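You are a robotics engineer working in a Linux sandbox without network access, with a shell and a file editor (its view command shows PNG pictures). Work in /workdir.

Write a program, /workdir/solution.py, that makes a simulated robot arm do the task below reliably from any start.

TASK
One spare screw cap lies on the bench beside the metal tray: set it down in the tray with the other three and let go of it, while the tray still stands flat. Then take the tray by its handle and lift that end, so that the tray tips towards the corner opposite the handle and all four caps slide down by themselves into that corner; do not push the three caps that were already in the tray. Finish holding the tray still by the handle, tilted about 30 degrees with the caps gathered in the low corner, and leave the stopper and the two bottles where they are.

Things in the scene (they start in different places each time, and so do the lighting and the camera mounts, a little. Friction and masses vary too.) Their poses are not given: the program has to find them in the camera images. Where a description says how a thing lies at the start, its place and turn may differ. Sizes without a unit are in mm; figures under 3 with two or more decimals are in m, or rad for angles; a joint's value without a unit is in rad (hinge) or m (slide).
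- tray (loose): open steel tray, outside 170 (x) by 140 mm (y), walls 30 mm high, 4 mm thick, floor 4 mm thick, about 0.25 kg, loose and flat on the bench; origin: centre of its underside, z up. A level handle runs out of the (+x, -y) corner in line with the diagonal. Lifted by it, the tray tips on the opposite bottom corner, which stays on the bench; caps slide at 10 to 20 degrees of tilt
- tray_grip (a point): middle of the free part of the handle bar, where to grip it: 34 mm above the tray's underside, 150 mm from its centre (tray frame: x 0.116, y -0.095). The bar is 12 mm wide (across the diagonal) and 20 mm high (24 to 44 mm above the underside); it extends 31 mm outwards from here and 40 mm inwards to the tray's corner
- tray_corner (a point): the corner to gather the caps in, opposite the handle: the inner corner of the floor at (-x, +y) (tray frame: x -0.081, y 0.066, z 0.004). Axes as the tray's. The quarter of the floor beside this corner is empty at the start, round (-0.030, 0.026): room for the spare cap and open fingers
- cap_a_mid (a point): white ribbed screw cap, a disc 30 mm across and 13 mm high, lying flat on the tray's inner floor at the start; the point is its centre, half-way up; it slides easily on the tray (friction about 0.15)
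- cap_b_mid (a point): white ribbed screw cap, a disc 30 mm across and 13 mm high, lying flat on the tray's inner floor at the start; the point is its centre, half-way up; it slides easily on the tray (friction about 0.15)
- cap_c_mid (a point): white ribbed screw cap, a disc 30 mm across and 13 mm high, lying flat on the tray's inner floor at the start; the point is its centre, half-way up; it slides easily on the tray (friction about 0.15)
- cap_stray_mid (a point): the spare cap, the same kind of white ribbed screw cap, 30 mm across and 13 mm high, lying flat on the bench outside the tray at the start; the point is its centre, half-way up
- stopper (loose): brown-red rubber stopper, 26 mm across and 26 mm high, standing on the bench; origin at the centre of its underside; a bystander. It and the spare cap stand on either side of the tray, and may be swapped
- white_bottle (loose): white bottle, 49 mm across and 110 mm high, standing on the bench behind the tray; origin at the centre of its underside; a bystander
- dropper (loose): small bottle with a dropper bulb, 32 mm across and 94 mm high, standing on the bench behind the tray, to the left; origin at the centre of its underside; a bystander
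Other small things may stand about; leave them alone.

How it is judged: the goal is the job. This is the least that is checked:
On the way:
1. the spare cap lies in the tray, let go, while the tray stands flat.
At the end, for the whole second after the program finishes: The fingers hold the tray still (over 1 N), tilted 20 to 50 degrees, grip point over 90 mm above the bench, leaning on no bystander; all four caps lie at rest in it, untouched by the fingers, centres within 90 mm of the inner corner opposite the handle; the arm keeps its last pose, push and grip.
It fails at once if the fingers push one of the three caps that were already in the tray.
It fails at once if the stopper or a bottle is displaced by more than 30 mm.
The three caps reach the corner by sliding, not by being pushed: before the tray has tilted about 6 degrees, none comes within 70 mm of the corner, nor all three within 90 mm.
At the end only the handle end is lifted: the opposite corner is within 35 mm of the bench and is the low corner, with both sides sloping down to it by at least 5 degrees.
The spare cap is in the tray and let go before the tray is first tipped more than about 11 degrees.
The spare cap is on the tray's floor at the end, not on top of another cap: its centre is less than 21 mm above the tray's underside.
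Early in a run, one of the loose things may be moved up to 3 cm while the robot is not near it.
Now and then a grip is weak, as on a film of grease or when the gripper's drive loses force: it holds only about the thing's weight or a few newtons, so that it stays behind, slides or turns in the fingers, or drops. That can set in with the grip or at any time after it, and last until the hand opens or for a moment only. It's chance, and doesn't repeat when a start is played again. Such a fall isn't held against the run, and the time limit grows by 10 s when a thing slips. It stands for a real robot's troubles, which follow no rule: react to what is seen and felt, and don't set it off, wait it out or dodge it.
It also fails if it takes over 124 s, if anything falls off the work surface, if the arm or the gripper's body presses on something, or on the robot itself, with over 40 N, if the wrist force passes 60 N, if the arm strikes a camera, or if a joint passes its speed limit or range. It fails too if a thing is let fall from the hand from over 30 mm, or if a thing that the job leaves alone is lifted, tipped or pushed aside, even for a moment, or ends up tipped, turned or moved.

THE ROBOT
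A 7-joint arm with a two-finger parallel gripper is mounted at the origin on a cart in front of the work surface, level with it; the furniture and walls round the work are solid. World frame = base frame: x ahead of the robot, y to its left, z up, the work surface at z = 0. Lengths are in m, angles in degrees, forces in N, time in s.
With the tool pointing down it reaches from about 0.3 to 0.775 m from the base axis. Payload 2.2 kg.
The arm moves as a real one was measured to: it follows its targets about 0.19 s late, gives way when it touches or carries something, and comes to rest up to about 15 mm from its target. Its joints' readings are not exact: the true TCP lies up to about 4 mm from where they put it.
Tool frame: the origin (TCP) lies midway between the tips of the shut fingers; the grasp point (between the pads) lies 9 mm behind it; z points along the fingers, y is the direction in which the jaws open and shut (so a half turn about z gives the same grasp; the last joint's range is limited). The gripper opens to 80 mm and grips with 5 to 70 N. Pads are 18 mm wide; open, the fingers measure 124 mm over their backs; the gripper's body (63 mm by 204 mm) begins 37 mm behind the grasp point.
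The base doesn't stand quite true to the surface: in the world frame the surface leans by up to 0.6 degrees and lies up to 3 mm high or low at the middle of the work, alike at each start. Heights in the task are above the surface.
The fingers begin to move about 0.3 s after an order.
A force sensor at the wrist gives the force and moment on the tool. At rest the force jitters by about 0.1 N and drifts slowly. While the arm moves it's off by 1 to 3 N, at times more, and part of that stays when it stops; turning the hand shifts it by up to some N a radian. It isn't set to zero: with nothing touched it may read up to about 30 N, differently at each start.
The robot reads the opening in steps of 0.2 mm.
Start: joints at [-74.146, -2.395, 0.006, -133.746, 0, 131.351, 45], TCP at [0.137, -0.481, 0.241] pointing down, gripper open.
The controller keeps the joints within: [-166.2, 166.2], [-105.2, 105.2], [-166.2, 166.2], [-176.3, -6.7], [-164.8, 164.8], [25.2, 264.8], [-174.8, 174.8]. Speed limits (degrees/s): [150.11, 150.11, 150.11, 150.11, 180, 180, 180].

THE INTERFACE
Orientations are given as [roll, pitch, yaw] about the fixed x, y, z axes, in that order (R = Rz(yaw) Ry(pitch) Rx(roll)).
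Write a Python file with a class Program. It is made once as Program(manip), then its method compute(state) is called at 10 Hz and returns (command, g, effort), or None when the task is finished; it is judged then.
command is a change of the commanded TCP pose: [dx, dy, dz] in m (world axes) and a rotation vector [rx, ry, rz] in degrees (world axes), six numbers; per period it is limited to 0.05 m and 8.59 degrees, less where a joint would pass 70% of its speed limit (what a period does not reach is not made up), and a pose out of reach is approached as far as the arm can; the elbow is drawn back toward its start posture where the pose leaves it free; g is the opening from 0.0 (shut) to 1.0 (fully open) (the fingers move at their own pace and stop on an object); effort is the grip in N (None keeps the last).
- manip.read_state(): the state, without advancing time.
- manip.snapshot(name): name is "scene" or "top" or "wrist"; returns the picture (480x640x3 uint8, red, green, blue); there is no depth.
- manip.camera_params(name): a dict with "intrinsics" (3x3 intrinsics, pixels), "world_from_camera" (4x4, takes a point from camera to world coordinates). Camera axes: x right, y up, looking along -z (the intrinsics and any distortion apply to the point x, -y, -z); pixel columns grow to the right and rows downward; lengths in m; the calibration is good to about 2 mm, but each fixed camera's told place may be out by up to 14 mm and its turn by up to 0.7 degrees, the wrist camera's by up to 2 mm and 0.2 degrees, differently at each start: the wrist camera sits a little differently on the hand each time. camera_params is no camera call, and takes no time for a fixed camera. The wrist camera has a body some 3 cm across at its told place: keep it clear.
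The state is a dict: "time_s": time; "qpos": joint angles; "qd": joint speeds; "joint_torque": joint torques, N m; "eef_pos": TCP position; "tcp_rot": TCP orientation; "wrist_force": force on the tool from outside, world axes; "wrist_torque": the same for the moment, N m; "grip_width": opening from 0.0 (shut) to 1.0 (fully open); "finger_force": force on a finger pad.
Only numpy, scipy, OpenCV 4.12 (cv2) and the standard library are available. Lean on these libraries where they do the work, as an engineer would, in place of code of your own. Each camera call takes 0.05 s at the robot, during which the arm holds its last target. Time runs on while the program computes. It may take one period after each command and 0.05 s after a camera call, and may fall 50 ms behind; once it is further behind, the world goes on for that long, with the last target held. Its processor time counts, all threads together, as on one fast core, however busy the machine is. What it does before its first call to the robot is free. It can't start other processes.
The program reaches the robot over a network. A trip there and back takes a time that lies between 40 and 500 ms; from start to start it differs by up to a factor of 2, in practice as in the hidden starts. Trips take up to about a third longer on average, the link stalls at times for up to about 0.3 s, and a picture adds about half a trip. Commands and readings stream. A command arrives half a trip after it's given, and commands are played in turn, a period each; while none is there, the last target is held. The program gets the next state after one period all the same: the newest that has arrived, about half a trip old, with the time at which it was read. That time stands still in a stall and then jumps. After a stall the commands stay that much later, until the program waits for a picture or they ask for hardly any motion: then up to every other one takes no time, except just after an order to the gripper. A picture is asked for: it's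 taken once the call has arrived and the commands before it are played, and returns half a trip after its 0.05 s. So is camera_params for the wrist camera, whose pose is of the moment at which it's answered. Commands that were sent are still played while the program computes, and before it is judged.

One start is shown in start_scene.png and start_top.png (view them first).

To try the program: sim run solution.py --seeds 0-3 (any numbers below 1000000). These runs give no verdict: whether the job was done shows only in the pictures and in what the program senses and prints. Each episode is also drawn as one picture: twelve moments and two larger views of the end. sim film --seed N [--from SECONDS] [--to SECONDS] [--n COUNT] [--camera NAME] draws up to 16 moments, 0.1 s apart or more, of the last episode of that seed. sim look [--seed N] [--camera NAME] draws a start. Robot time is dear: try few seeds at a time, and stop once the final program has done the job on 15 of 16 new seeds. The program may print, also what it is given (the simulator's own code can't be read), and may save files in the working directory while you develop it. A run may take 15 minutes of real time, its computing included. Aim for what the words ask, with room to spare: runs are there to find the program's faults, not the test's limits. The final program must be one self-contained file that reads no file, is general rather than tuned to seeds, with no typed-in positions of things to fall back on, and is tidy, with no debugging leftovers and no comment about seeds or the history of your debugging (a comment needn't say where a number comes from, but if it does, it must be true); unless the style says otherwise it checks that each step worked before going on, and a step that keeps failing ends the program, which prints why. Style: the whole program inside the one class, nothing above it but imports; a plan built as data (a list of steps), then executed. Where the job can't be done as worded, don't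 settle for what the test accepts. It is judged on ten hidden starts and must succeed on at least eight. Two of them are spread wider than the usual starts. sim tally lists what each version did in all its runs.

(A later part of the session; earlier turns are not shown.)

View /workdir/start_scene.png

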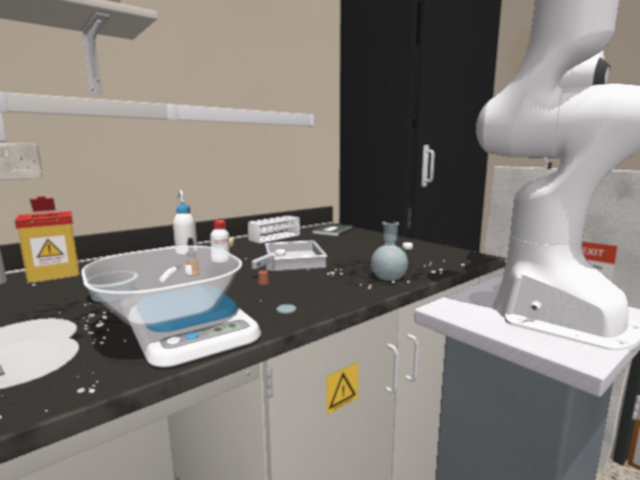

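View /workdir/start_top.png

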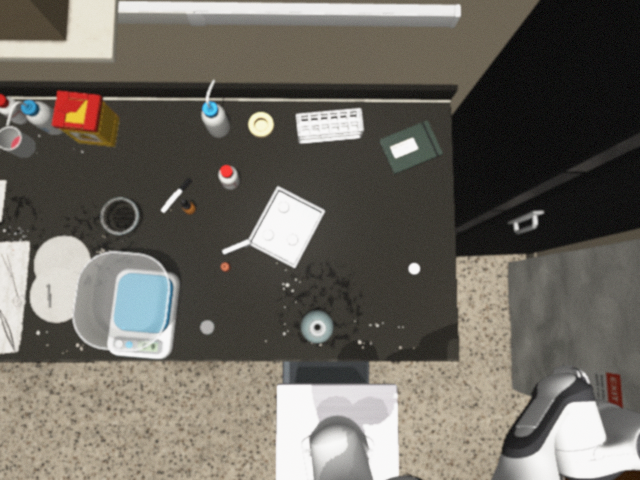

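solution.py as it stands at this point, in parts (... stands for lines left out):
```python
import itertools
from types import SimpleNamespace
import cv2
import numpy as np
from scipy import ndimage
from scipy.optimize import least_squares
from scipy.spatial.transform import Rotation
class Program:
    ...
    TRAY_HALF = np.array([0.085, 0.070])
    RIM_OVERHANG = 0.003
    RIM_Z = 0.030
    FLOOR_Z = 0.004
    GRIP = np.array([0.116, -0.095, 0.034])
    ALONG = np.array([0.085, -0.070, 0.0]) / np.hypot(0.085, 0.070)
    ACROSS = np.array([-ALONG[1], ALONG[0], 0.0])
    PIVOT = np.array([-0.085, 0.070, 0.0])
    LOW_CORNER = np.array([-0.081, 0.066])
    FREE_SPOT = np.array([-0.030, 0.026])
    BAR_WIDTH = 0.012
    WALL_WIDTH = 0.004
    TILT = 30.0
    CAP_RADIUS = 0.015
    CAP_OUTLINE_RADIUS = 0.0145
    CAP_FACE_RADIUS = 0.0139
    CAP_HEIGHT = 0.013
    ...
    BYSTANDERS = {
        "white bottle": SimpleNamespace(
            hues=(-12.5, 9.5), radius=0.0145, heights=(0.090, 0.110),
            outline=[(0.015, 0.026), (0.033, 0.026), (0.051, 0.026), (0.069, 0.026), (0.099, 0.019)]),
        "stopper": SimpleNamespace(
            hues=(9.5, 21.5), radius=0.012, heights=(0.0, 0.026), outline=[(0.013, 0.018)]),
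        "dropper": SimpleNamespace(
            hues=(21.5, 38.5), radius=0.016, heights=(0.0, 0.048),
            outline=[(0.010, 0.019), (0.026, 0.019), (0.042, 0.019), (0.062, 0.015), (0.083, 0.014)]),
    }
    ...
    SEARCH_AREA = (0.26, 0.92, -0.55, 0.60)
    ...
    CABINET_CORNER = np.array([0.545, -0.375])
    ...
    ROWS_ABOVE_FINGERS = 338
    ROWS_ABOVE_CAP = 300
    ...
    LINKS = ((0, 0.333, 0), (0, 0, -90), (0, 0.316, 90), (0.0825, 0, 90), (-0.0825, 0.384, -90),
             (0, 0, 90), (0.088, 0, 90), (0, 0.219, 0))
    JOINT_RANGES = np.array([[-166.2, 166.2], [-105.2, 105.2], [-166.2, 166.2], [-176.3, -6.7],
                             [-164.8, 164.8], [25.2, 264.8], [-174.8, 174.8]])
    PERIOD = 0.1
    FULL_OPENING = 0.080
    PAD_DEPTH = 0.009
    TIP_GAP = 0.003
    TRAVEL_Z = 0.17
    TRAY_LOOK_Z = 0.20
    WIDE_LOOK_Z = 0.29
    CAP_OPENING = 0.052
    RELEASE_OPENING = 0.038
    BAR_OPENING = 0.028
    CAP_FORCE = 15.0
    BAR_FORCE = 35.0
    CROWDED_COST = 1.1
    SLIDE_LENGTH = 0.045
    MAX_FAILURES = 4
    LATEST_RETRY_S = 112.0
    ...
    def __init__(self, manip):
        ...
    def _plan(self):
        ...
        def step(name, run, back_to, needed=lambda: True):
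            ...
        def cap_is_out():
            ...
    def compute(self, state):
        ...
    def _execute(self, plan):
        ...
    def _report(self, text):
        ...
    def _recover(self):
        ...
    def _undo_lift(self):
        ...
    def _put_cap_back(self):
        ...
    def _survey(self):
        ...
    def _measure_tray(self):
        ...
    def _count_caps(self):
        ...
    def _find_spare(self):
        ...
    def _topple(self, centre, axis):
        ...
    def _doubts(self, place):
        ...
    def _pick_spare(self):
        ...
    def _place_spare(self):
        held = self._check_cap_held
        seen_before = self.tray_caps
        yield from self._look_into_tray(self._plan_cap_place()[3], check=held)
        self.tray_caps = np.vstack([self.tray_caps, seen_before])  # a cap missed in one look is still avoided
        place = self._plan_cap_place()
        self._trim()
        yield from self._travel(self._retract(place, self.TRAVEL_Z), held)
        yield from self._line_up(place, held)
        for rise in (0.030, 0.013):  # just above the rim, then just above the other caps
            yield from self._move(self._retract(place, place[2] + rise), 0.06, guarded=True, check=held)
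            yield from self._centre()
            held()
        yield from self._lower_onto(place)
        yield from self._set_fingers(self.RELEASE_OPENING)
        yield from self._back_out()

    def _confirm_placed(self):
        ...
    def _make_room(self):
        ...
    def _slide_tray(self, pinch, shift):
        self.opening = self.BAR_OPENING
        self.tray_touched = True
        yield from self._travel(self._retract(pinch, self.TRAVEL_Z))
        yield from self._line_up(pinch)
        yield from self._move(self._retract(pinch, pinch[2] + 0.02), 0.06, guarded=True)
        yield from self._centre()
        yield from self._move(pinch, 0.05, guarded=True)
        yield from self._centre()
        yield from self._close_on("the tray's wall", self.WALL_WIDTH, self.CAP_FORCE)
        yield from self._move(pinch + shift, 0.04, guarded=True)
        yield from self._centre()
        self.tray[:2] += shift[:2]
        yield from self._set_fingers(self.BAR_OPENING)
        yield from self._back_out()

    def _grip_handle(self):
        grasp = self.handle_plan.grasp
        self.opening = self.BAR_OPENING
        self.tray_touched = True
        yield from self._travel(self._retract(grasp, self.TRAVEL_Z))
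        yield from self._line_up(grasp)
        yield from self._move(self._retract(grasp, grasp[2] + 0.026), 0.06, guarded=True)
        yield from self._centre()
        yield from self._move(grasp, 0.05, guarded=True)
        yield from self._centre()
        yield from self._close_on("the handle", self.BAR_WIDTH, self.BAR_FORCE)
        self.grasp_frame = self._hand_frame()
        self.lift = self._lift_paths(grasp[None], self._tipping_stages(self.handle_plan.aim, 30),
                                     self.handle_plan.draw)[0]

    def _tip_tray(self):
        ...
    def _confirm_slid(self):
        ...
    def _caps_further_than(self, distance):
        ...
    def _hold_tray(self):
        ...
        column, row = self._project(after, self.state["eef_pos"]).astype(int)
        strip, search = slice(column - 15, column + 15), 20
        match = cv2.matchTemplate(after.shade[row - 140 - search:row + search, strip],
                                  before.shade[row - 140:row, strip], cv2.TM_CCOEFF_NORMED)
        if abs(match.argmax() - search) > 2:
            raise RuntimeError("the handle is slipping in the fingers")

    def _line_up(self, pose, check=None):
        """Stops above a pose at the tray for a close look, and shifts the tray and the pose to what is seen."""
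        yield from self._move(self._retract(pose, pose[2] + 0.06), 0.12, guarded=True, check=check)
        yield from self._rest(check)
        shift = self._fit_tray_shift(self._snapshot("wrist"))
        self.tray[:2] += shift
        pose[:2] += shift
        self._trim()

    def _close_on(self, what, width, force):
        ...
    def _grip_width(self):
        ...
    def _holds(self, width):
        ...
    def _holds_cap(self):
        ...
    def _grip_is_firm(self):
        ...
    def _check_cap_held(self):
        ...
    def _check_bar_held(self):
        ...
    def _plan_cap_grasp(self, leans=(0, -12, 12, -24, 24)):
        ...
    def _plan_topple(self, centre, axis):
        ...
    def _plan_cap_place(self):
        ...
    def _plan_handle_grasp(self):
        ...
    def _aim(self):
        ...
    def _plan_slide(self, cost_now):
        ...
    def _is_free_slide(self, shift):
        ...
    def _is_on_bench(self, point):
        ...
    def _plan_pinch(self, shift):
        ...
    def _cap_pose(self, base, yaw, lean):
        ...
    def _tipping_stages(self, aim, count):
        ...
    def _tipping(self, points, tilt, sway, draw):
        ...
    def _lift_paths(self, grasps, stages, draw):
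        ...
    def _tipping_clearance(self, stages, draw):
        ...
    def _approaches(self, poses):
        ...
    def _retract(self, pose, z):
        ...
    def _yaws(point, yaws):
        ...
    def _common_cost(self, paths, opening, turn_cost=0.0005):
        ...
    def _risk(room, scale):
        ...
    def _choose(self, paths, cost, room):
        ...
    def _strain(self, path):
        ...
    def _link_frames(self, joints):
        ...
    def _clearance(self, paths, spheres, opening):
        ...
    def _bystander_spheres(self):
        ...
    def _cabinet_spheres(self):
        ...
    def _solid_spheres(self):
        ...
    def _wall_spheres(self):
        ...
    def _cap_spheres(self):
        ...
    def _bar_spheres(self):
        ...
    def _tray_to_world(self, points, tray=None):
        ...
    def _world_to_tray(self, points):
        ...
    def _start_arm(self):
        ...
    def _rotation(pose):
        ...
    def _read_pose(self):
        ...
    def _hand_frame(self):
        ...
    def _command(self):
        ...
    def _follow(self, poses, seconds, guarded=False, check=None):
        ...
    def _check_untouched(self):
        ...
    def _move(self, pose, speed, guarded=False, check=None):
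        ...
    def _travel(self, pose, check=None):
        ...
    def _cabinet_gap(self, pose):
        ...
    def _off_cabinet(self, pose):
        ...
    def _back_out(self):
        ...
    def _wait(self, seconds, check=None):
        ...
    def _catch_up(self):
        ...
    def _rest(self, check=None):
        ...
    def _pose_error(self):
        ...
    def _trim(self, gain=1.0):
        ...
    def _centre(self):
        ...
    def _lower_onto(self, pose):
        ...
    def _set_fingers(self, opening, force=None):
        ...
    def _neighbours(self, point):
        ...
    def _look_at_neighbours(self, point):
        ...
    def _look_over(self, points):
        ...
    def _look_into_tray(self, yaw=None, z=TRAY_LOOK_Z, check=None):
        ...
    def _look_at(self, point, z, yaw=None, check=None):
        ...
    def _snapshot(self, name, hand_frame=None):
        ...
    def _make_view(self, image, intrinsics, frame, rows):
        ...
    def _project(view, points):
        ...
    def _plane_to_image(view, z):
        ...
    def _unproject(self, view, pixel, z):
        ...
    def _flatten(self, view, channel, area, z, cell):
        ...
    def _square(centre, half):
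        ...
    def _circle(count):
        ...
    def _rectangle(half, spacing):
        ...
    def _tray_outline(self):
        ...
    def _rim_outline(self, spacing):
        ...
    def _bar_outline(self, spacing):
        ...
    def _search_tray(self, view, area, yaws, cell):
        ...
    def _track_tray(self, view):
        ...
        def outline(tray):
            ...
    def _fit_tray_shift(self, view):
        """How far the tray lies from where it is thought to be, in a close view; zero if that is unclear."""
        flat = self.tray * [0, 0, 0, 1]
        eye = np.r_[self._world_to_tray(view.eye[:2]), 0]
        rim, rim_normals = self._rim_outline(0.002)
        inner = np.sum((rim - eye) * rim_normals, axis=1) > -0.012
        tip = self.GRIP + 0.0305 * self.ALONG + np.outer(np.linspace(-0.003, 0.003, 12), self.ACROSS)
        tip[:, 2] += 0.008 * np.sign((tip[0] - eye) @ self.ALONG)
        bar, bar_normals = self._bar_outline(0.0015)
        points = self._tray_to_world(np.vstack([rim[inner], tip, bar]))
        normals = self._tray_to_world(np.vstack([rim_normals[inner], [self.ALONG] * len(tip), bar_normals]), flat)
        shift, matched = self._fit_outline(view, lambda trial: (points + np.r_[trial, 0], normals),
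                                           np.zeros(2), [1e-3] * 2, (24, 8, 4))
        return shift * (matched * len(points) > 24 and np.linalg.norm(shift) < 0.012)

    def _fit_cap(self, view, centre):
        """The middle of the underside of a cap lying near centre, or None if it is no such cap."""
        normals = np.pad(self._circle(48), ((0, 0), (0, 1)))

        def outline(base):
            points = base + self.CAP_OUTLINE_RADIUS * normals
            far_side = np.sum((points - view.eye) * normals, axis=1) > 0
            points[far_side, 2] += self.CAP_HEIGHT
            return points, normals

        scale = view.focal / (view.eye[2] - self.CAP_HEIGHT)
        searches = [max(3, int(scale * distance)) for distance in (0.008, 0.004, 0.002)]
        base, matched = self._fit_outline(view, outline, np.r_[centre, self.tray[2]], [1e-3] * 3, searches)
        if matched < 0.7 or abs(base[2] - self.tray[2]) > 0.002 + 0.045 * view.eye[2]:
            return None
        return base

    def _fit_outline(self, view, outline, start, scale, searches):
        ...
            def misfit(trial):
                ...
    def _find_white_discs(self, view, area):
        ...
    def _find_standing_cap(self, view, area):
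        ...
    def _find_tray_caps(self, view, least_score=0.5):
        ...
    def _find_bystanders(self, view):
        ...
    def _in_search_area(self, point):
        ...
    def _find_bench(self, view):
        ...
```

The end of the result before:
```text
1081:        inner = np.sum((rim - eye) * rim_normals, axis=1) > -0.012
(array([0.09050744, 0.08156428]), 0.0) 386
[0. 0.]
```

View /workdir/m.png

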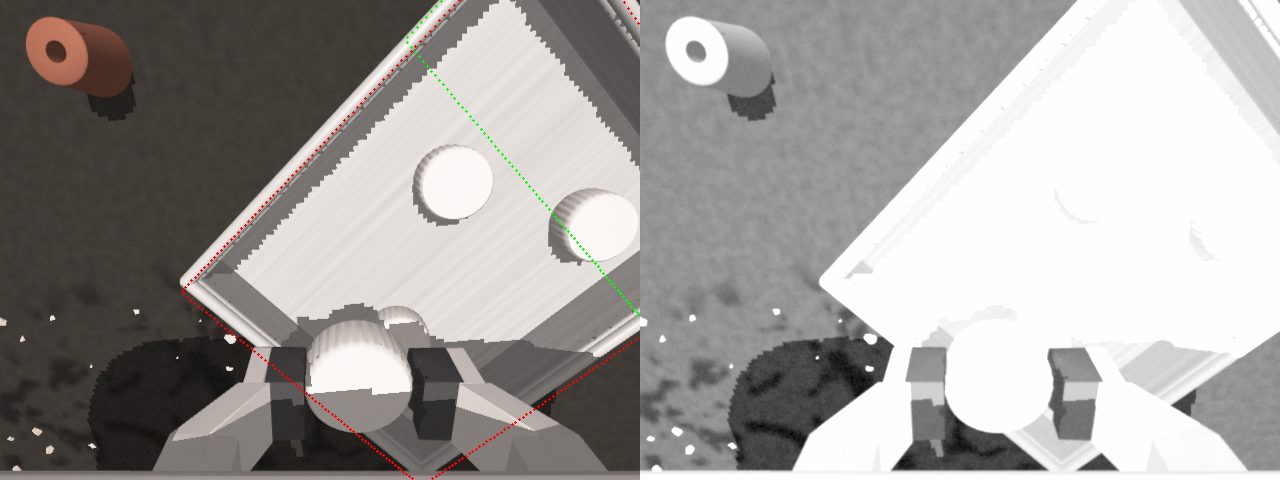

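```bash
cd /workdir && python3 - <<'E'
s=open('solution.py').read()
s=s.replace("""        inner = np.sum((rim - eye) * rim_normals, axis=1) > -0.012
""","""        bare = np.sum((rim - eye) * rim_normals, axis=1) > -0.012  # where no outer wall shows below the rim
""").replace("rim[inner]","rim[bare]").replace("rim_normals[inner]","rim_normals[bare]")
s=s.replace("np.zeros(2), [1e-3] * 2, (24, 8, 4))","np.zeros(2), [2e-5] * 2, (24, 8, 4))")
s=s.replace("""        shift = self._fit_tray_shift(self._snapshot("wrist"))
""","""        shift = measure_shift(self._snapshot("wrist"))
""").replace("def _line_up(self, pose, check=None):","def _line_up(self, pose, measure_shift, check=None):")
s=s.replace("self._line_up(place, held)","self._line_up(place, self._find_cap_shift, held)").replace("self._line_up(pinch)","self._line_up(pinch, self._fit_tray_shift)").replace("self._line_up(grasp)","self._line_up(grasp, self._fit_tray_shift)")
s=s.replace('''    def _fit_cap(self, view, centre):''','''    def _find_cap_shift(self, view):
        """The same shift, taken from the caps in the tray if any of them is in view."""
        shifts = (self._find_tray_caps(view)[:, None] - self.tray_caps).reshape(-1, 2)
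        shifts = shifts[np.linalg.norm(shifts, axis=1) < 0.012]
        if len(shifts) == 0:
            return self._fit_tray_shift(view)
        return self._tray_to_world(np.r_[np.median(shifts, axis=0), 0])[:2] - self.tray[:2]

    def _fit_cap(self, view, centre):''')
open('solution.py','w').write(s)
E
cat > lu2.py <<'E'
import numpy as np,pickle,glob,os,sys
from solution import Program
np.set_printoptions(precision=1,suppress=True,linewidth=200)
for f in sorted(glob.glob('d/r_*.pk'),key=os.path.getmtime)[-int(sys.argv[1]):]:
    rec,log=pickle.load(open(f,'rb'))
    for k,r in enumerate(rec):
        if k>3 and r[3][2]<.1 and np.linalg.norm(r[3][:2]-r[2][:2])<.17:
            P=Program(None);P.tray=rec[k-1][2].copy();v=P._make_view(*rec[k-1][0]);P.tray_caps=P._find_tray_caps(v);P.tray=r[2].copy()
            v=P._make_view(*r[0]);print(f,round(r[1]),r[0][3],P._fit_tray_shift(v)*1e3,P._find_cap_shift(v)*1e3)
E
python3 lu2.py 3
```

```text
d/r_484_-74.pk 31 300 [-0.1  4.1] [0.7 4.3]
d/r_484_-74.pk 47 338 [3.5 5.6] [1.5 7.5]
d/r_484_-74.pk 68 338 [2.8 3.5] [2.8 3.5]
d/r_492_153.pk 32 300 [-1.4  5. ] [-2.2  4.8]
d/r_492_153.pk 47 338 [-0.1  3.8] [-1.5  0. ]
d/r_492_153.pk 68 338 [-2.8  2.4] [-2.8  2.4]
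d/r_604_146.pk 32 300 [-4.7  0.1] [ 1.4 -3.2]
d/r_604_146.pk 50 338 [-0.2 -0.8] [-6.4  3. ]
d/r_604_146.pk 78 338 [1.4 3. ] [3.6 3.7]
```

```bash
cd /workdir && python3 - <<'E'
import numpy as np,pickle,cv2
from solution import Program
ims=[]
for fn,t in (('d/r_604_146.pk',32),('d/r_492_153.pk',47),('d/r_604_146.pk',50),('d/r_484_-74.pk',47)):
    rec,log=pickle.load(open(fn,'rb'))
    r=min(rec,key=lambda r:abs(r[1]-t))
    P=Program(None);P.tray=r[2].copy();v=P._make_view(*r[0])
    o=P._fit_outline
    def f(view,outline,*a):
        r=o(view,outline,*a);print(r,len(outline(r[0])[0]))
        im=view.image[...,::-1].copy()
        for p in P._project(view,outline(np.zeros(2))[0]): cv2.circle(im,tuple(p.astype(int)),1,(0,0,255),-1)
        for p in P._project(view,outline(r[0])[0]): cv2.circle(im,tuple(p.astype(int)),1,(0,255,0),-1)
        ims.append(im);return r
    P._fit_outline=f;print(P._fit_tray_shift(v))
cv2.imwrite('m.png',np.vstack([np.hstack(ims[:2]),np.hstack(ims[2:])]))
E
```

View /workdir/m.png

```text
(array([-4.69889172e-03,  5.99159821e-05]), np.float64(0.27202072538860106)) 386
[-4.69889172e-03  5.99159821e-05]
(array([-9.75537185e-05,  3.80970611e-03]), np.float64(0.13471502590673576)) 386
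[-9.75537185e-05  3.80970611e-03]
(array([-0.00023855, -0.0007675 ]), np.float64(0.15803108808290156)) 386
[-0.00023855 -0.0007675 ]
(array([0.00354963, 0.00561023]), np.float64(0.34974093264248707)) 386
[0.00354963 0.00561023]
```

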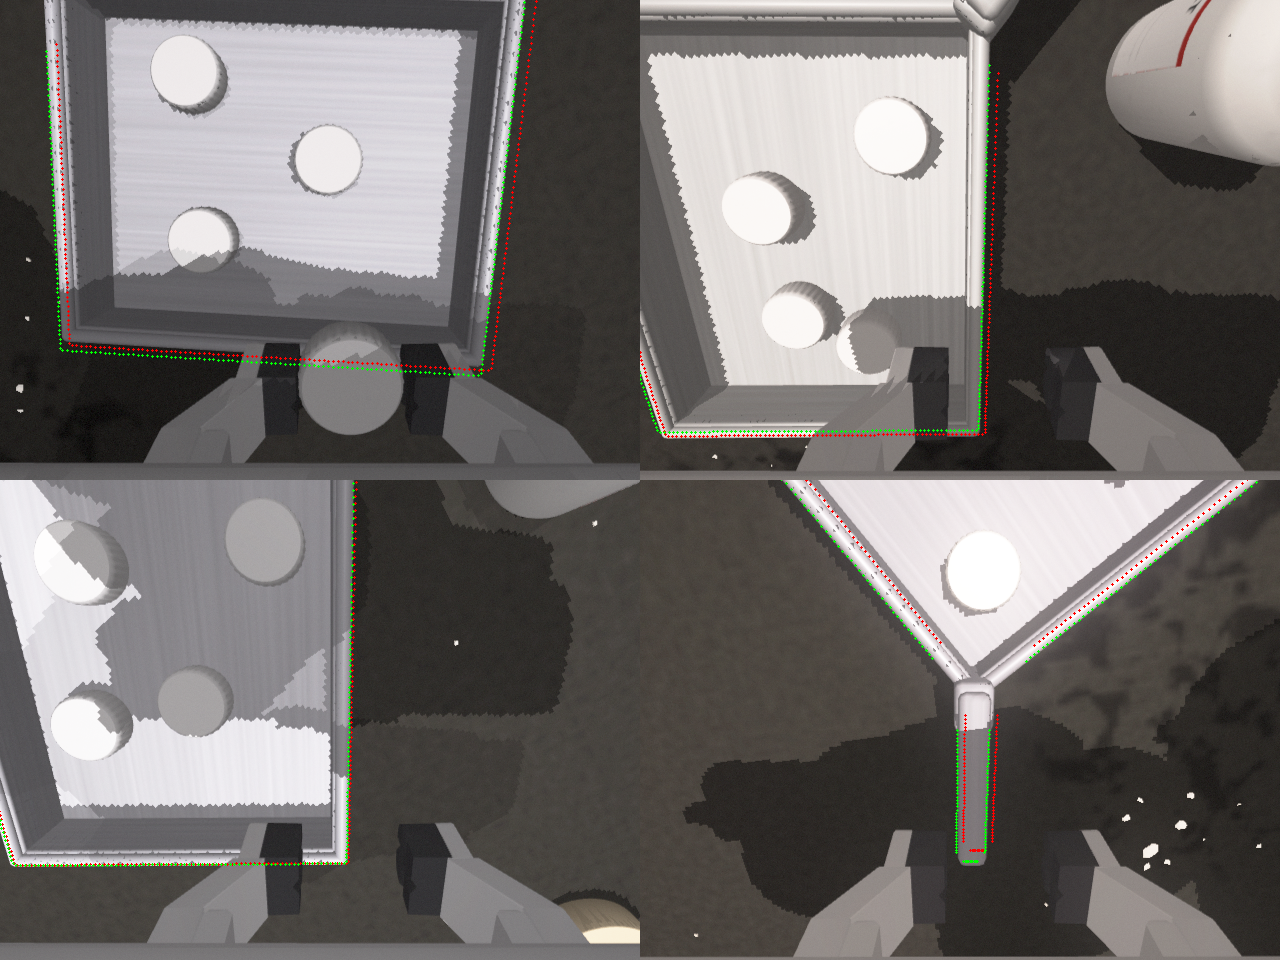

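```bash
cd /workdir && python3 - <<'E'
import re
s=open('solution.py').read()
s=s.replace('"""The same shift, taken from the caps in the tray if any of them is in view."""','"""How far the caps in the tray lie from where they are thought to be; the rim serves if none is seen."""')
open('solution.py','w').write(s)
for n in re.findall(r'^    ([A-Z_]+) =',s,re.M)+re.findall(r'def (_\w+)',s)+list(set(re.findall(r'self\.([a-z_]+) =',s))):
    if len(re.findall(r'\b'+n+r'\b',s))<2: print('unused',n)
print(max(map(len,s.splitlines())))
E
grep -n -i "seed\|debug\|todo" solution.py; sim run solution.py --seeds 100-103
```

```text
unused __init__
117
seed 100: ran (61.82 s, 0.91 s of it while the program computed)
  peaks (forces smoothed over 0.04 s; joint_speed as a share of its limit): {'wrist_N': 2.23, 'joint_speed': 0.46}
  printed:
    [  0.9 s] survey the bench: done
    [  6.1 s] measure the tray: done
    [  9.8 s] find the spare cap: done
    [ 21.7 s] pick up the spare cap: done
    [ 37.9 s] set the cap in the tray: done
    [ 40.3 s] check that the cap is in: done
    [ 40.3 s] see to room at the handle: done
    [ 50.8 s] grip the handle: done
    [ 57.9 s] tip the tray: done
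    [ 58.6 s] check that the caps slid: done
    [ 60.3 s] hold the tray still: done
seed 101: ran (66.23 s, 0.83 s of it while the program computed)
  peaks (forces smoothed over 0.04 s; joint_speed as a share of its limit): {'wrist_N': 2.46, 'joint_speed': 0.54}
  printed:
    [  0.8 s] survey the bench: done
    [  6.2 s] measure the tray: done
    [  9.8 s] find the spare cap: done
    [ 21.6 s] pick up the spare cap: done
    [ 37.0 s] set the cap in the tray: done
    [ 38.9 s] check that the cap is in: done
    [ 38.9 s] see to room at the handle: done
    [ 55.1 s] grip the handle: done
    [ 62.5 s] tip the tray: done
    [ 63.1 s] check that the caps slid: done
    [ 64.7 s] hold the tray still: done
seed 102: ran (66.76 s, 0.81 s of it while the program computed)
  peaks (forces smoothed over 0.04 s; joint_speed as a share of its limit): {'wrist_N': 2.12, 'joint_speed': 0.43}
  printed:
    [  0.9 s] survey the bench: done
    [  6.2 s] measure the tray: done
    [  9.5 s] find the spare cap: done
    [ 21.6 s] pick up the spare cap: done
    [ 36.4 s] set the cap in the tray: done
    [ 38.4 s] check that the cap is in: done
    [ 41.6 s] see to room at the handle: done
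    [ 55.5 s] grip the handle: done
    [ 62.9 s] tip the tray: done
    [ 63.6 s] check that the caps slid: done
    [ 65.2 s] hold the tray still: done
seed 103: ran (63.26 s, 1.13 s of it while the program computed)
  peaks (forces smoothed over 0.04 s; joint_speed as a share of its limit): {'wrist_N': 1.66, 'joint_speed': 0.53}
  printed:
    [  1.1 s] survey the bench: done
    [  6.6 s] measure the tray: done
    [ 10.1 s] find the spare cap: done
    [ 22.8 s] pick up the spare cap: done
    [ 39.4 s] set the cap in the tray: done
    [ 41.9 s] check that the cap is in: done
    [ 41.9 s] see to room at the handle: done
    [ 51.8 s] grip the handle: done
    [ 59.0 s] tip the tray: done
    [ 59.8 s] check that the caps slid: done
    [ 61.7 s] hold the tray still: done
seed 100 drawn, picture: /workdir/pics/film_38_100.png
seed 101 drawn, picture: /workdir/pics/film_38_101.png
seed 102 drawn, picture: /workdir/pics/film_38_102.png
seed 103 drawn, picture: /workdir/pics/film_38_103.png
4 run
```

View /workdir/pics/film_38_100.png

View /workdir/pics/film_38_101.png

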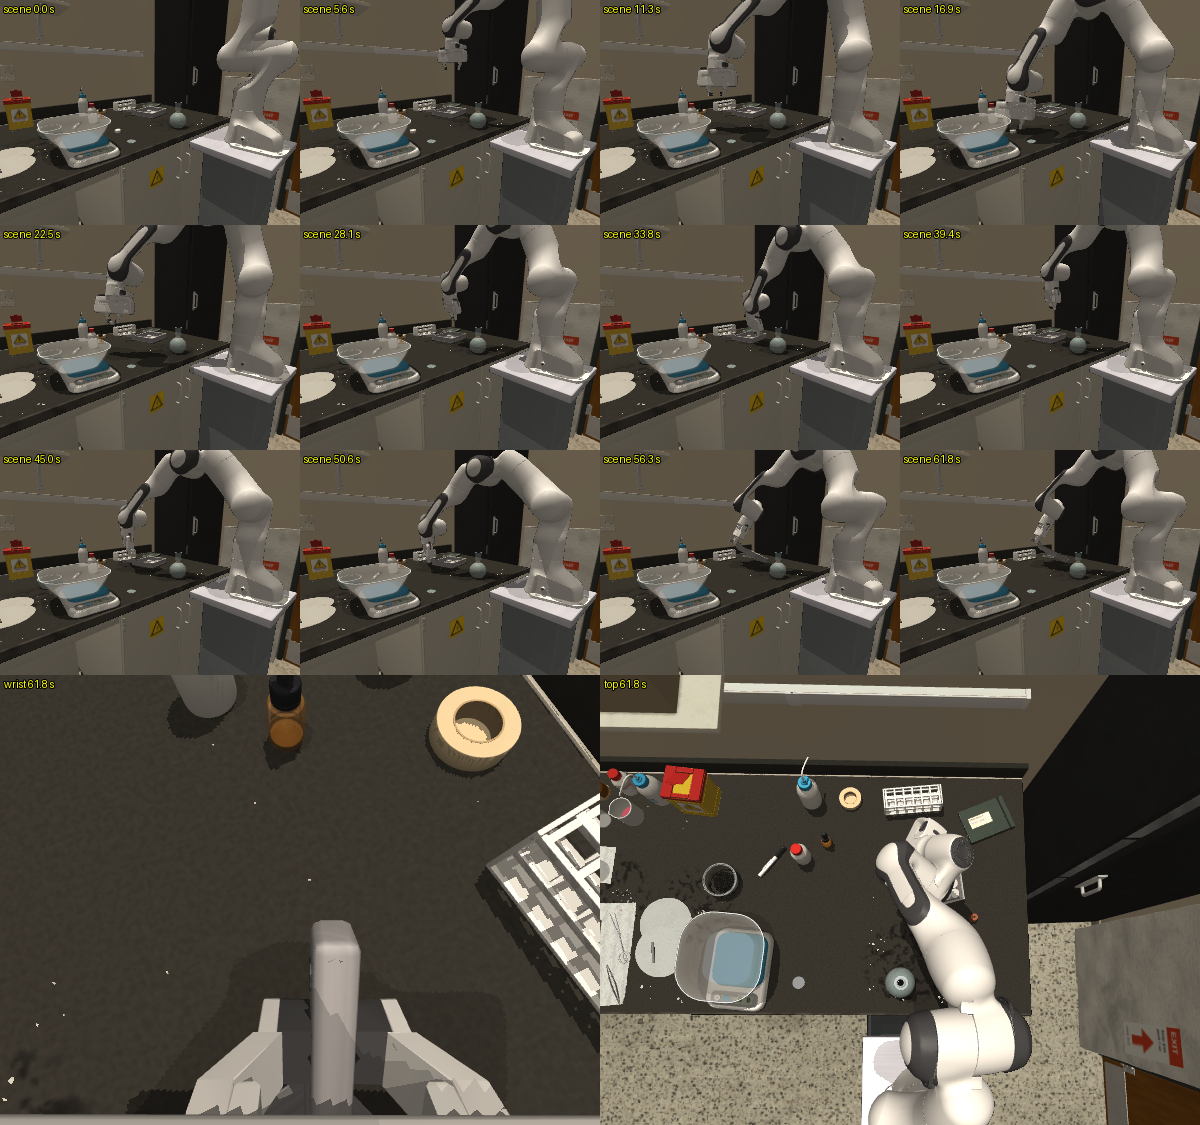

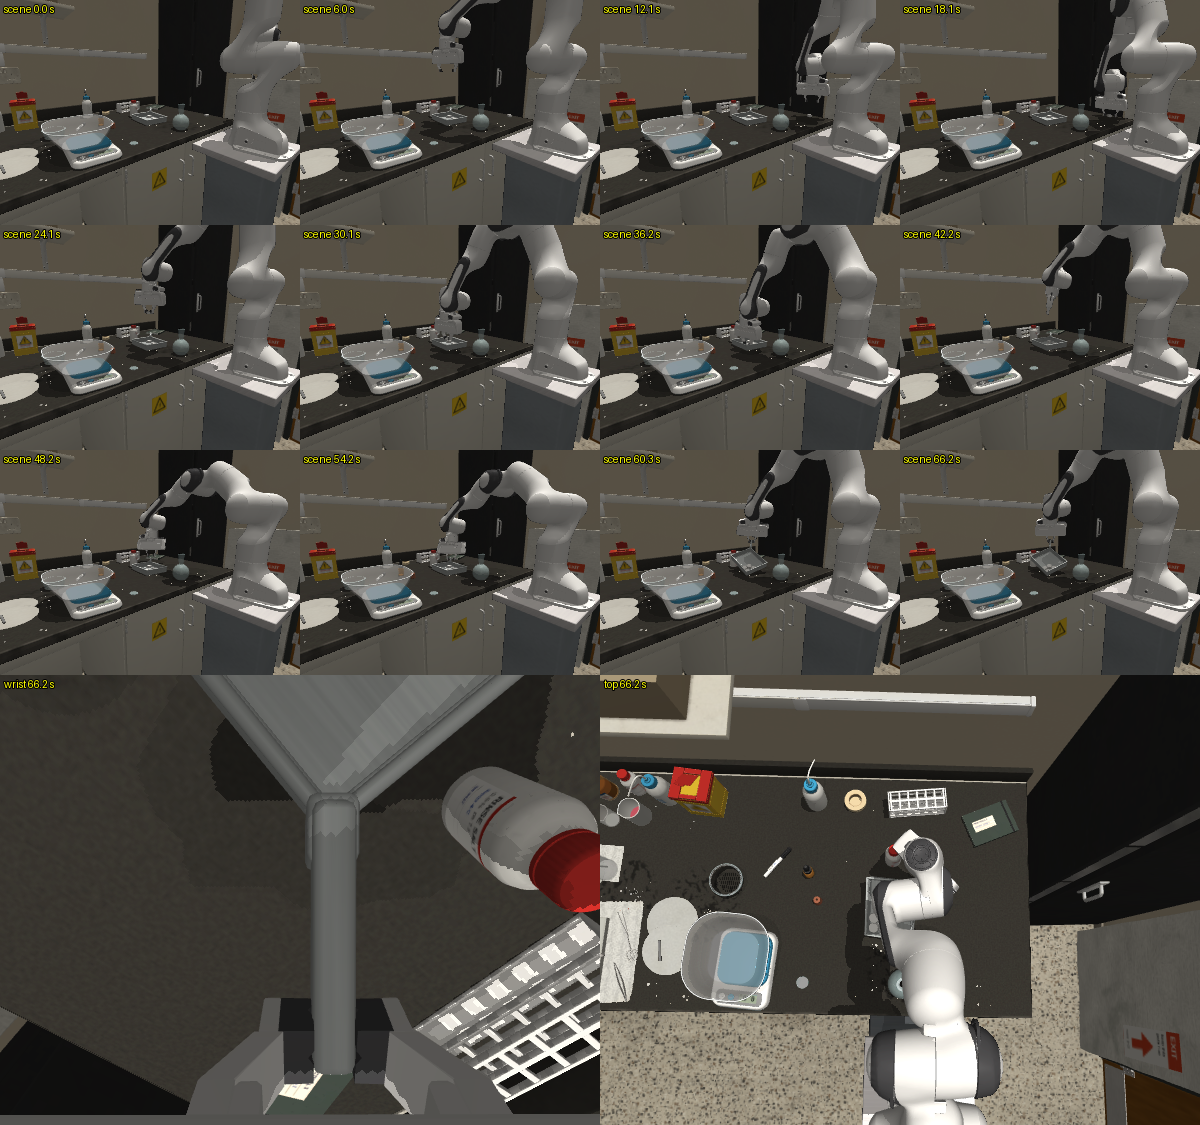

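```bash
cd /workdir && sim film --seed 101 --from 66 --to 66.2 --n 1 --camera scene;  sim film --seed 100 --from 61.5 --to 61.8 --n 1 --camera scene; python3 -c "
import cv2,glob
for f in sorted(glob.glob('pics/part_*_10?.png')): print(f,cv2.imread(f).shape)"
```

```text
picture: /workdir/pics/part_4_101.png
picture: /workdir/pics/part_5_100.png
pics/part_4_101.png (450, 1200, 3)
pics/part_5_100.png (450, 1200, 3)
```

```bash
cd /workdir && python3 -c "
import cv2,numpy as np
a=[cv2.resize(cv2.imread(f)[150:300,220:400],None,fx=4,fy=4,interpolation=cv2.INTER_CUBIC) for f in ('pics/part_4_101.png','pics/part_5_100.png')]
cv2.imwrite('m.png',cv2.convertScaleAbs(np.hstack(a),alpha=1.8))"
```

View /workdir/m.png

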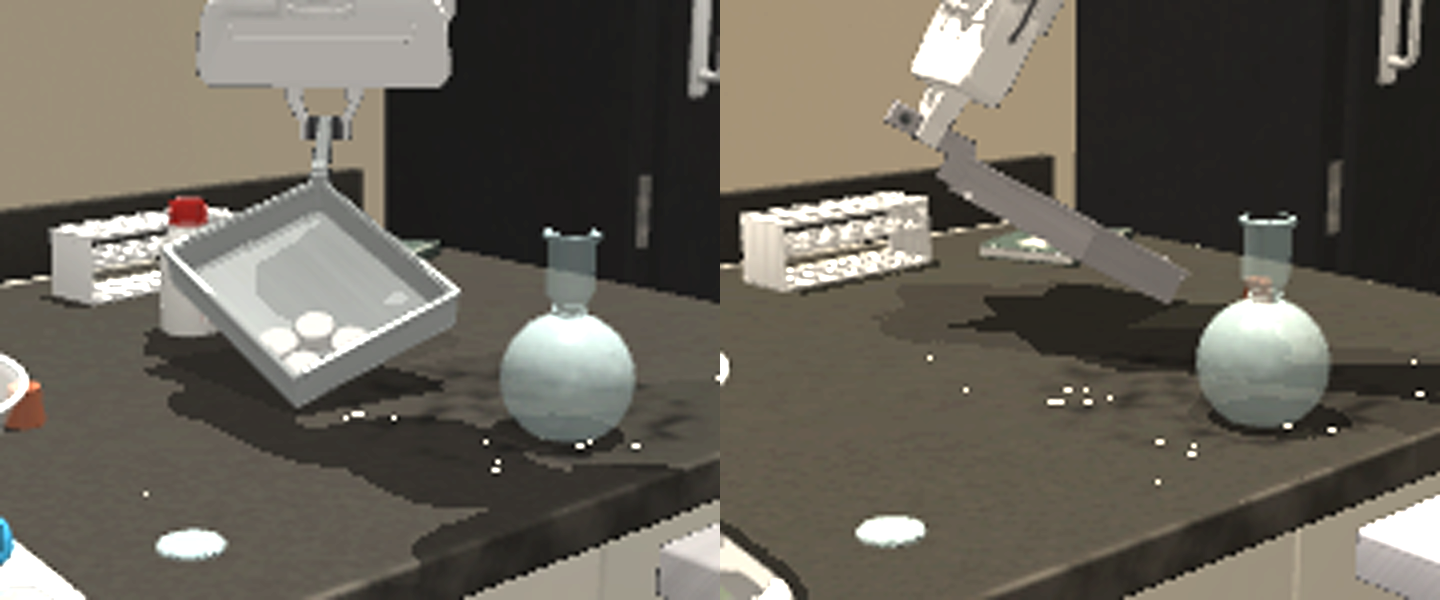

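```bash
cd /workdir && sim run solution.py --seeds 104-109 | tee run2.txt | grep -v ": done$"; grep "hold the tray" run2.txt
```

```text
seed 104: ran (69.66 s, 1.04 s of it while the program computed)
  peaks (forces smoothed over 0.04 s; joint_speed as a share of its limit): {'wrist_N': 2.52, 'joint_speed': 0.44}
  printed:
seed 105: ran (58.64 s, 0.72 s of it while the program computed)
  peaks (forces smoothed over 0.04 s; joint_speed as a share of its limit): {'wrist_N': 1.73, 'joint_speed': 0.44}
  printed:
seed 106: ran (66.43 s, 1.24 s of it while the program computed)
  peaks (forces smoothed over 0.04 s; joint_speed as a share of its limit): {'wrist_N': 2.16, 'joint_speed': 0.52}
  printed:
    [ 21.9 s] the grip on the cap is weak: gripping again
seed 107: ran (60.37 s, 1.02 s of it while the program computed)
  peaks (forces smoothed over 0.04 s; joint_speed as a share of its limit): {'wrist_N': 2.15, 'joint_speed': 0.26}
  printed:
seed 108: ran (70.37 s, 0.89 s of it while the program computed)
  peaks (forces smoothed over 0.04 s; joint_speed as a share of its limit): {'wrist_N': 2.38, 'joint_speed': 0.4}
  printed:
seed 109: ran (63.59 s, 0.95 s of it while the program computed)
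  peaks (forces smoothed over 0.04 s; joint_speed as a share of its limit): {'wrist_N': 3.6, 'joint_speed': 0.41}
  printed:
seed 104 drawn, picture: /workdir/pics/film_44_104.png
seed 105 drawn, picture: /workdir/pics/film_44_105.png
seed 106 drawn, picture: /workdir/pics/film_44_106.png
seed 107 drawn, picture: /workdir/pics/film_44_107.png
seed 108 drawn, picture: /workdir/pics/film_44_108.png
seed 109 drawn, picture: /workdir/pics/film_44_109.png
6 run
    [ 68.1 s] hold the tray still: done
    [ 57.2 s] hold the tray still: done
    [ 65.0 s] hold the tray still: done
    [ 58.8 s] hold the tray still: done
    [ 68.8 s] hold the tray still: done
    [ 62.1 s] hold the tray still: done
```

```bash
cd /workdir && cat > ends.py <<'E'
import sys,subprocess,cv2,numpy as np
rows=[]
for a in sys.argv[1:]:
    s,t=a.split(':');t=float(t);ims=[]
    for cam,box in (('scene',np.s_[150:300,220:420]),('top',np.s_[130:310,210:450])):
        f=subprocess.run(f'sim film --seed {s} --from {t} --to {t+.2} --n 1 --camera {cam}',shell=True,capture_output=True,text=True).stdout.split()[-1]
        ims.append(cv2.convertScaleAbs(cv2.resize(cv2.imread(f)[box],(480,360),interpolation=cv2.INTER_CUBIC),alpha=1.5))
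    im=np.hstack(ims);cv2.putText(im,s,(5,25),0,.9,(0,255,0),2);rows.append(im)
if len(rows)%2: rows.append(rows[0]*0)
cv2.imwrite('m.png',np.vstack([np.hstack(rows[i:i+2]) for i in range(0,len(rows),2)]))
E
python3 ends.py 102:66.4 103:63 104:69.3 105:58.3 106:66.1 107:60 108:70 109:63.2
```

View /workdir/m.png

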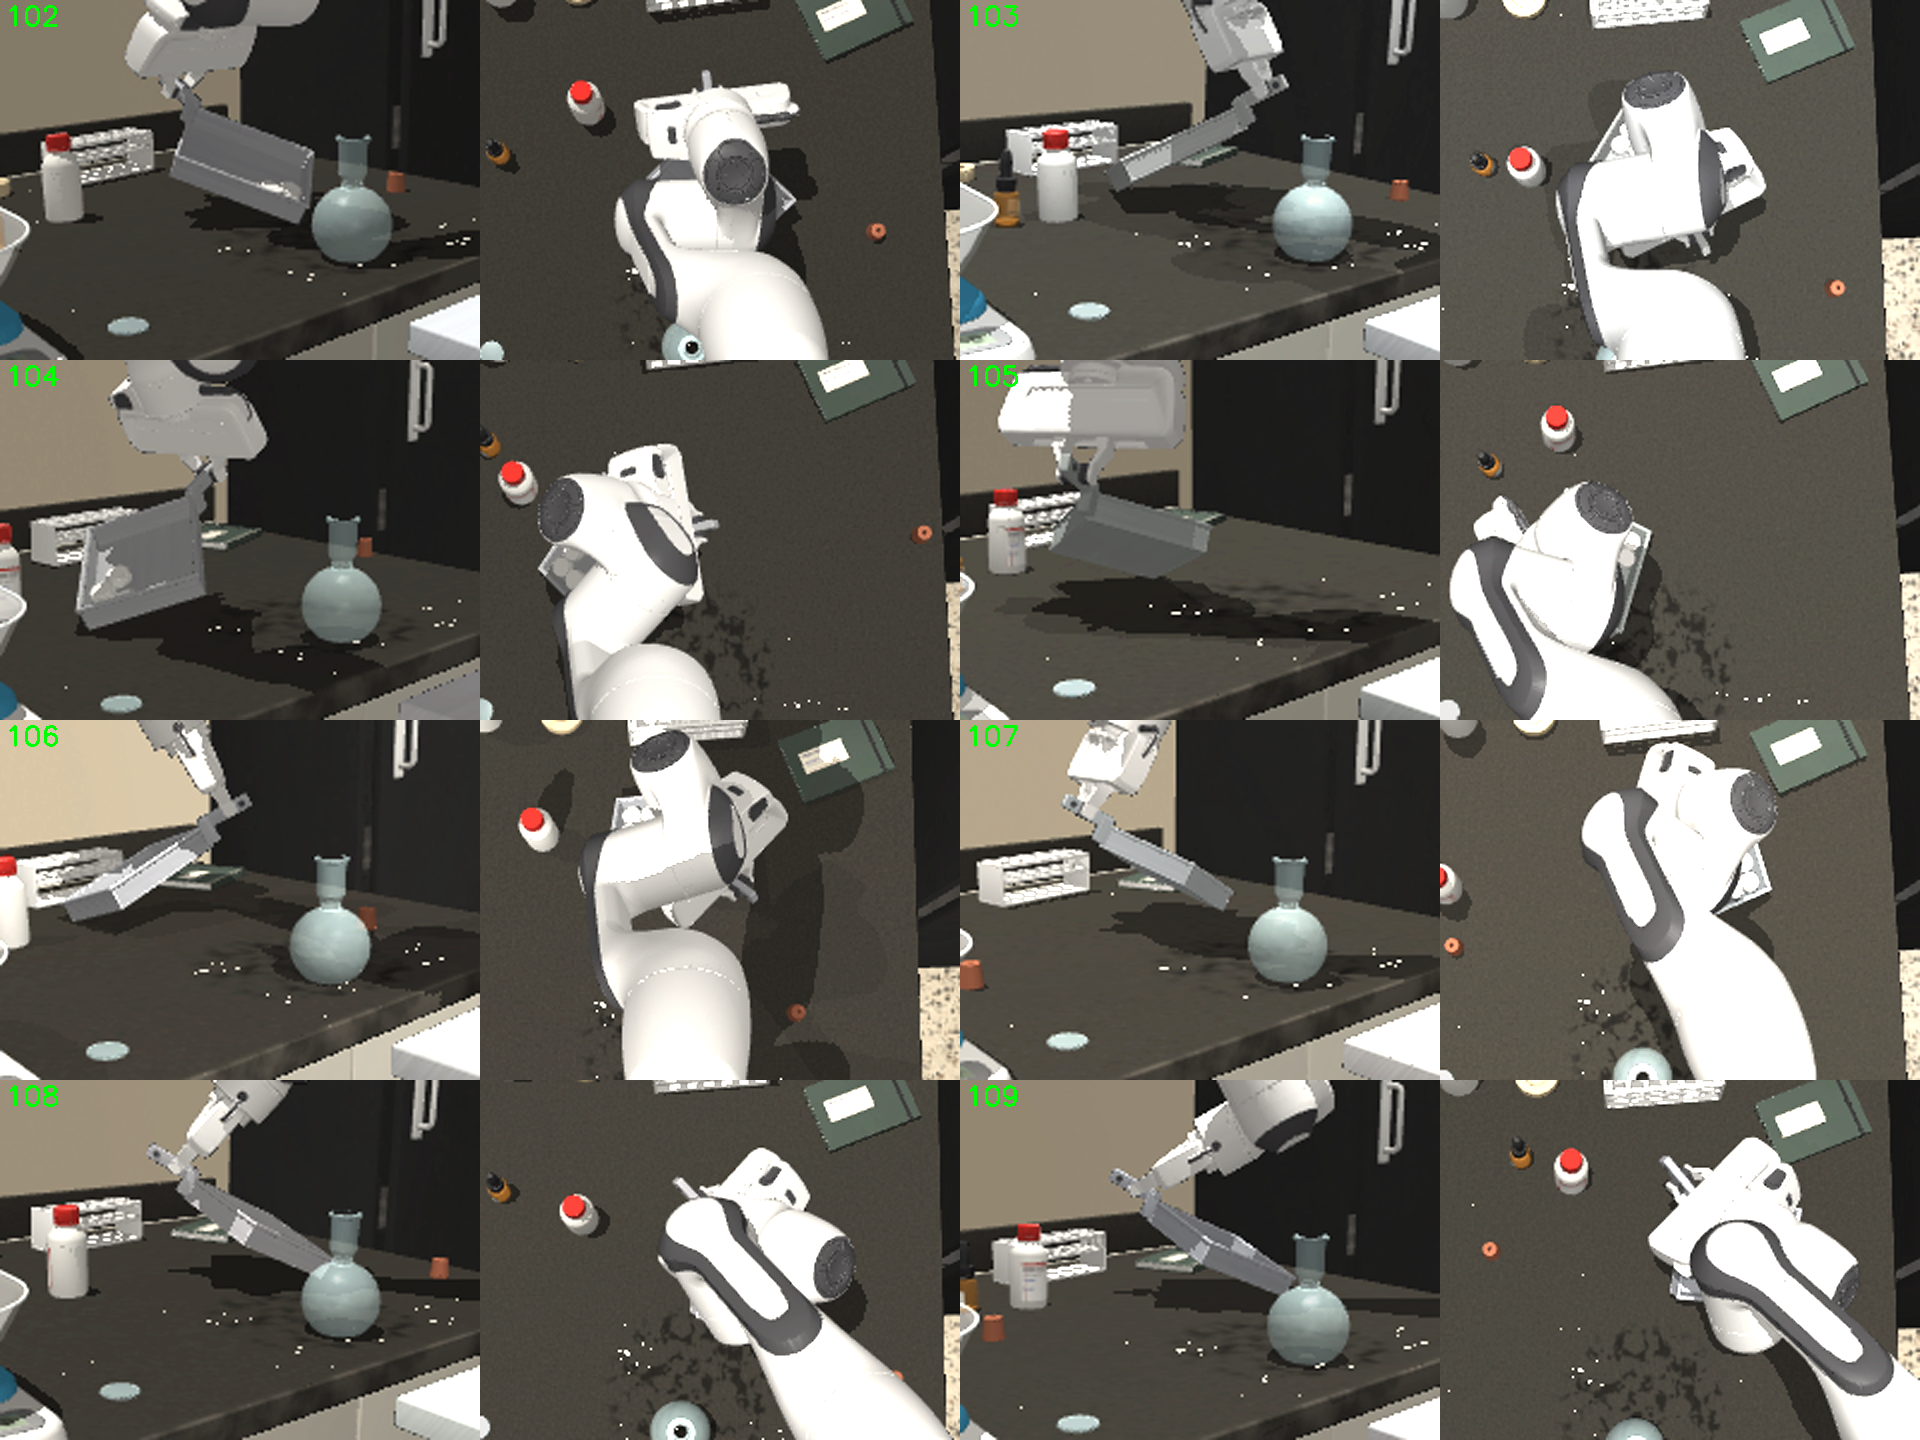

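```bash
cd /workdir && sim run solution.py --seeds 110-115 | tee run3.txt | grep -v ": done$"; grep "hold the tray" run3.txt; python3 ends.py $(grep -oP "^seed \d+: ran \(\S+" run3.txt | awk '{gsub(":","",$2);gsub("\\(","",$4);print $2":"$4-0.35}')
```

View /workdir/m.png

```text
seed 110: ran (89.36 s, 2.05 s of it while the program computed)
  peaks (forces smoothed over 0.04 s; joint_speed as a share of its limit): {'wrist_N': 5.32, 'joint_speed': 0.4}
  printed:
    [ 43.1 s] the handle is crowded: sliding the tray aside
    [ 55.8 s] the grip on the tray's wall is weak: gripping again
seed 111: ran (85.31 s, 1.51 s of it while the program computed)
  peaks (forces smoothed over 0.04 s; joint_speed as a share of its limit): {'wrist_N': 1.67, 'joint_speed': 0.38}
  printed:
    [ 17.0 s] find the spare cap: failed, no cap is seen on the bench
    [ 39.0 s] find the spare cap: failed, no cap is seen on the bench
    [ 61.1 s] find the spare cap: failed, no cap is seen on the bench
    [ 83.8 s] find the spare cap: failed, no cap is seen on the bench
    [ 83.8 s] giving up: 'find the spare cap' keeps failing, no cap is seen on the bench
seed 112: ran (65.82 s, 1.05 s of it while the program computed)
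  peaks (forces smoothed over 0.04 s; joint_speed as a share of its limit): {'wrist_N': 2.16, 'joint_speed': 0.5}
  printed:
seed 113: ran (69.64 s, 1.07 s of it while the program computed)
  peaks (forces smoothed over 0.04 s; joint_speed as a share of its limit): {'wrist_N': 1.99, 'joint_speed': 0.42}
  printed:
seed 114: ran (66.15 s, 0.99 s of it while the program computed)
  peaks (forces smoothed over 0.04 s; joint_speed as a share of its limit): {'wrist_N': 2.09, 'joint_speed': 0.44}
  printed:
seed 115: ran (87.79 s, 1.42 s of it while the program computed)
  peaks (forces smoothed over 0.04 s; joint_speed as a share of its limit): {'wrist_N': 5.37, 'joint_speed': 0.47}
  printed:
    [ 45.8 s] the handle is crowded: sliding the tray aside
seed 110 drawn, picture: /workdir/pics/film_50_110.png
seed 111 drawn, picture: /workdir/pics/film_50_111.png
seed 112 drawn, picture: /workdir/pics/film_50_112.png
seed 113 drawn, picture: /workdir/pics/film_50_113.png
seed 114 drawn, picture: /workdir/pics/film_50_114.png
seed 115 drawn, picture: /workdir/pics/film_50_115.png
6 run
    [ 87.8 s] hold the tray still: done
    [ 64.3 s] hold the tray still: done
    [ 68.1 s] hold the tray still: done
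    [ 64.6 s] hold the tray still: done
    [ 86.2 s] hold the tray still: done
```

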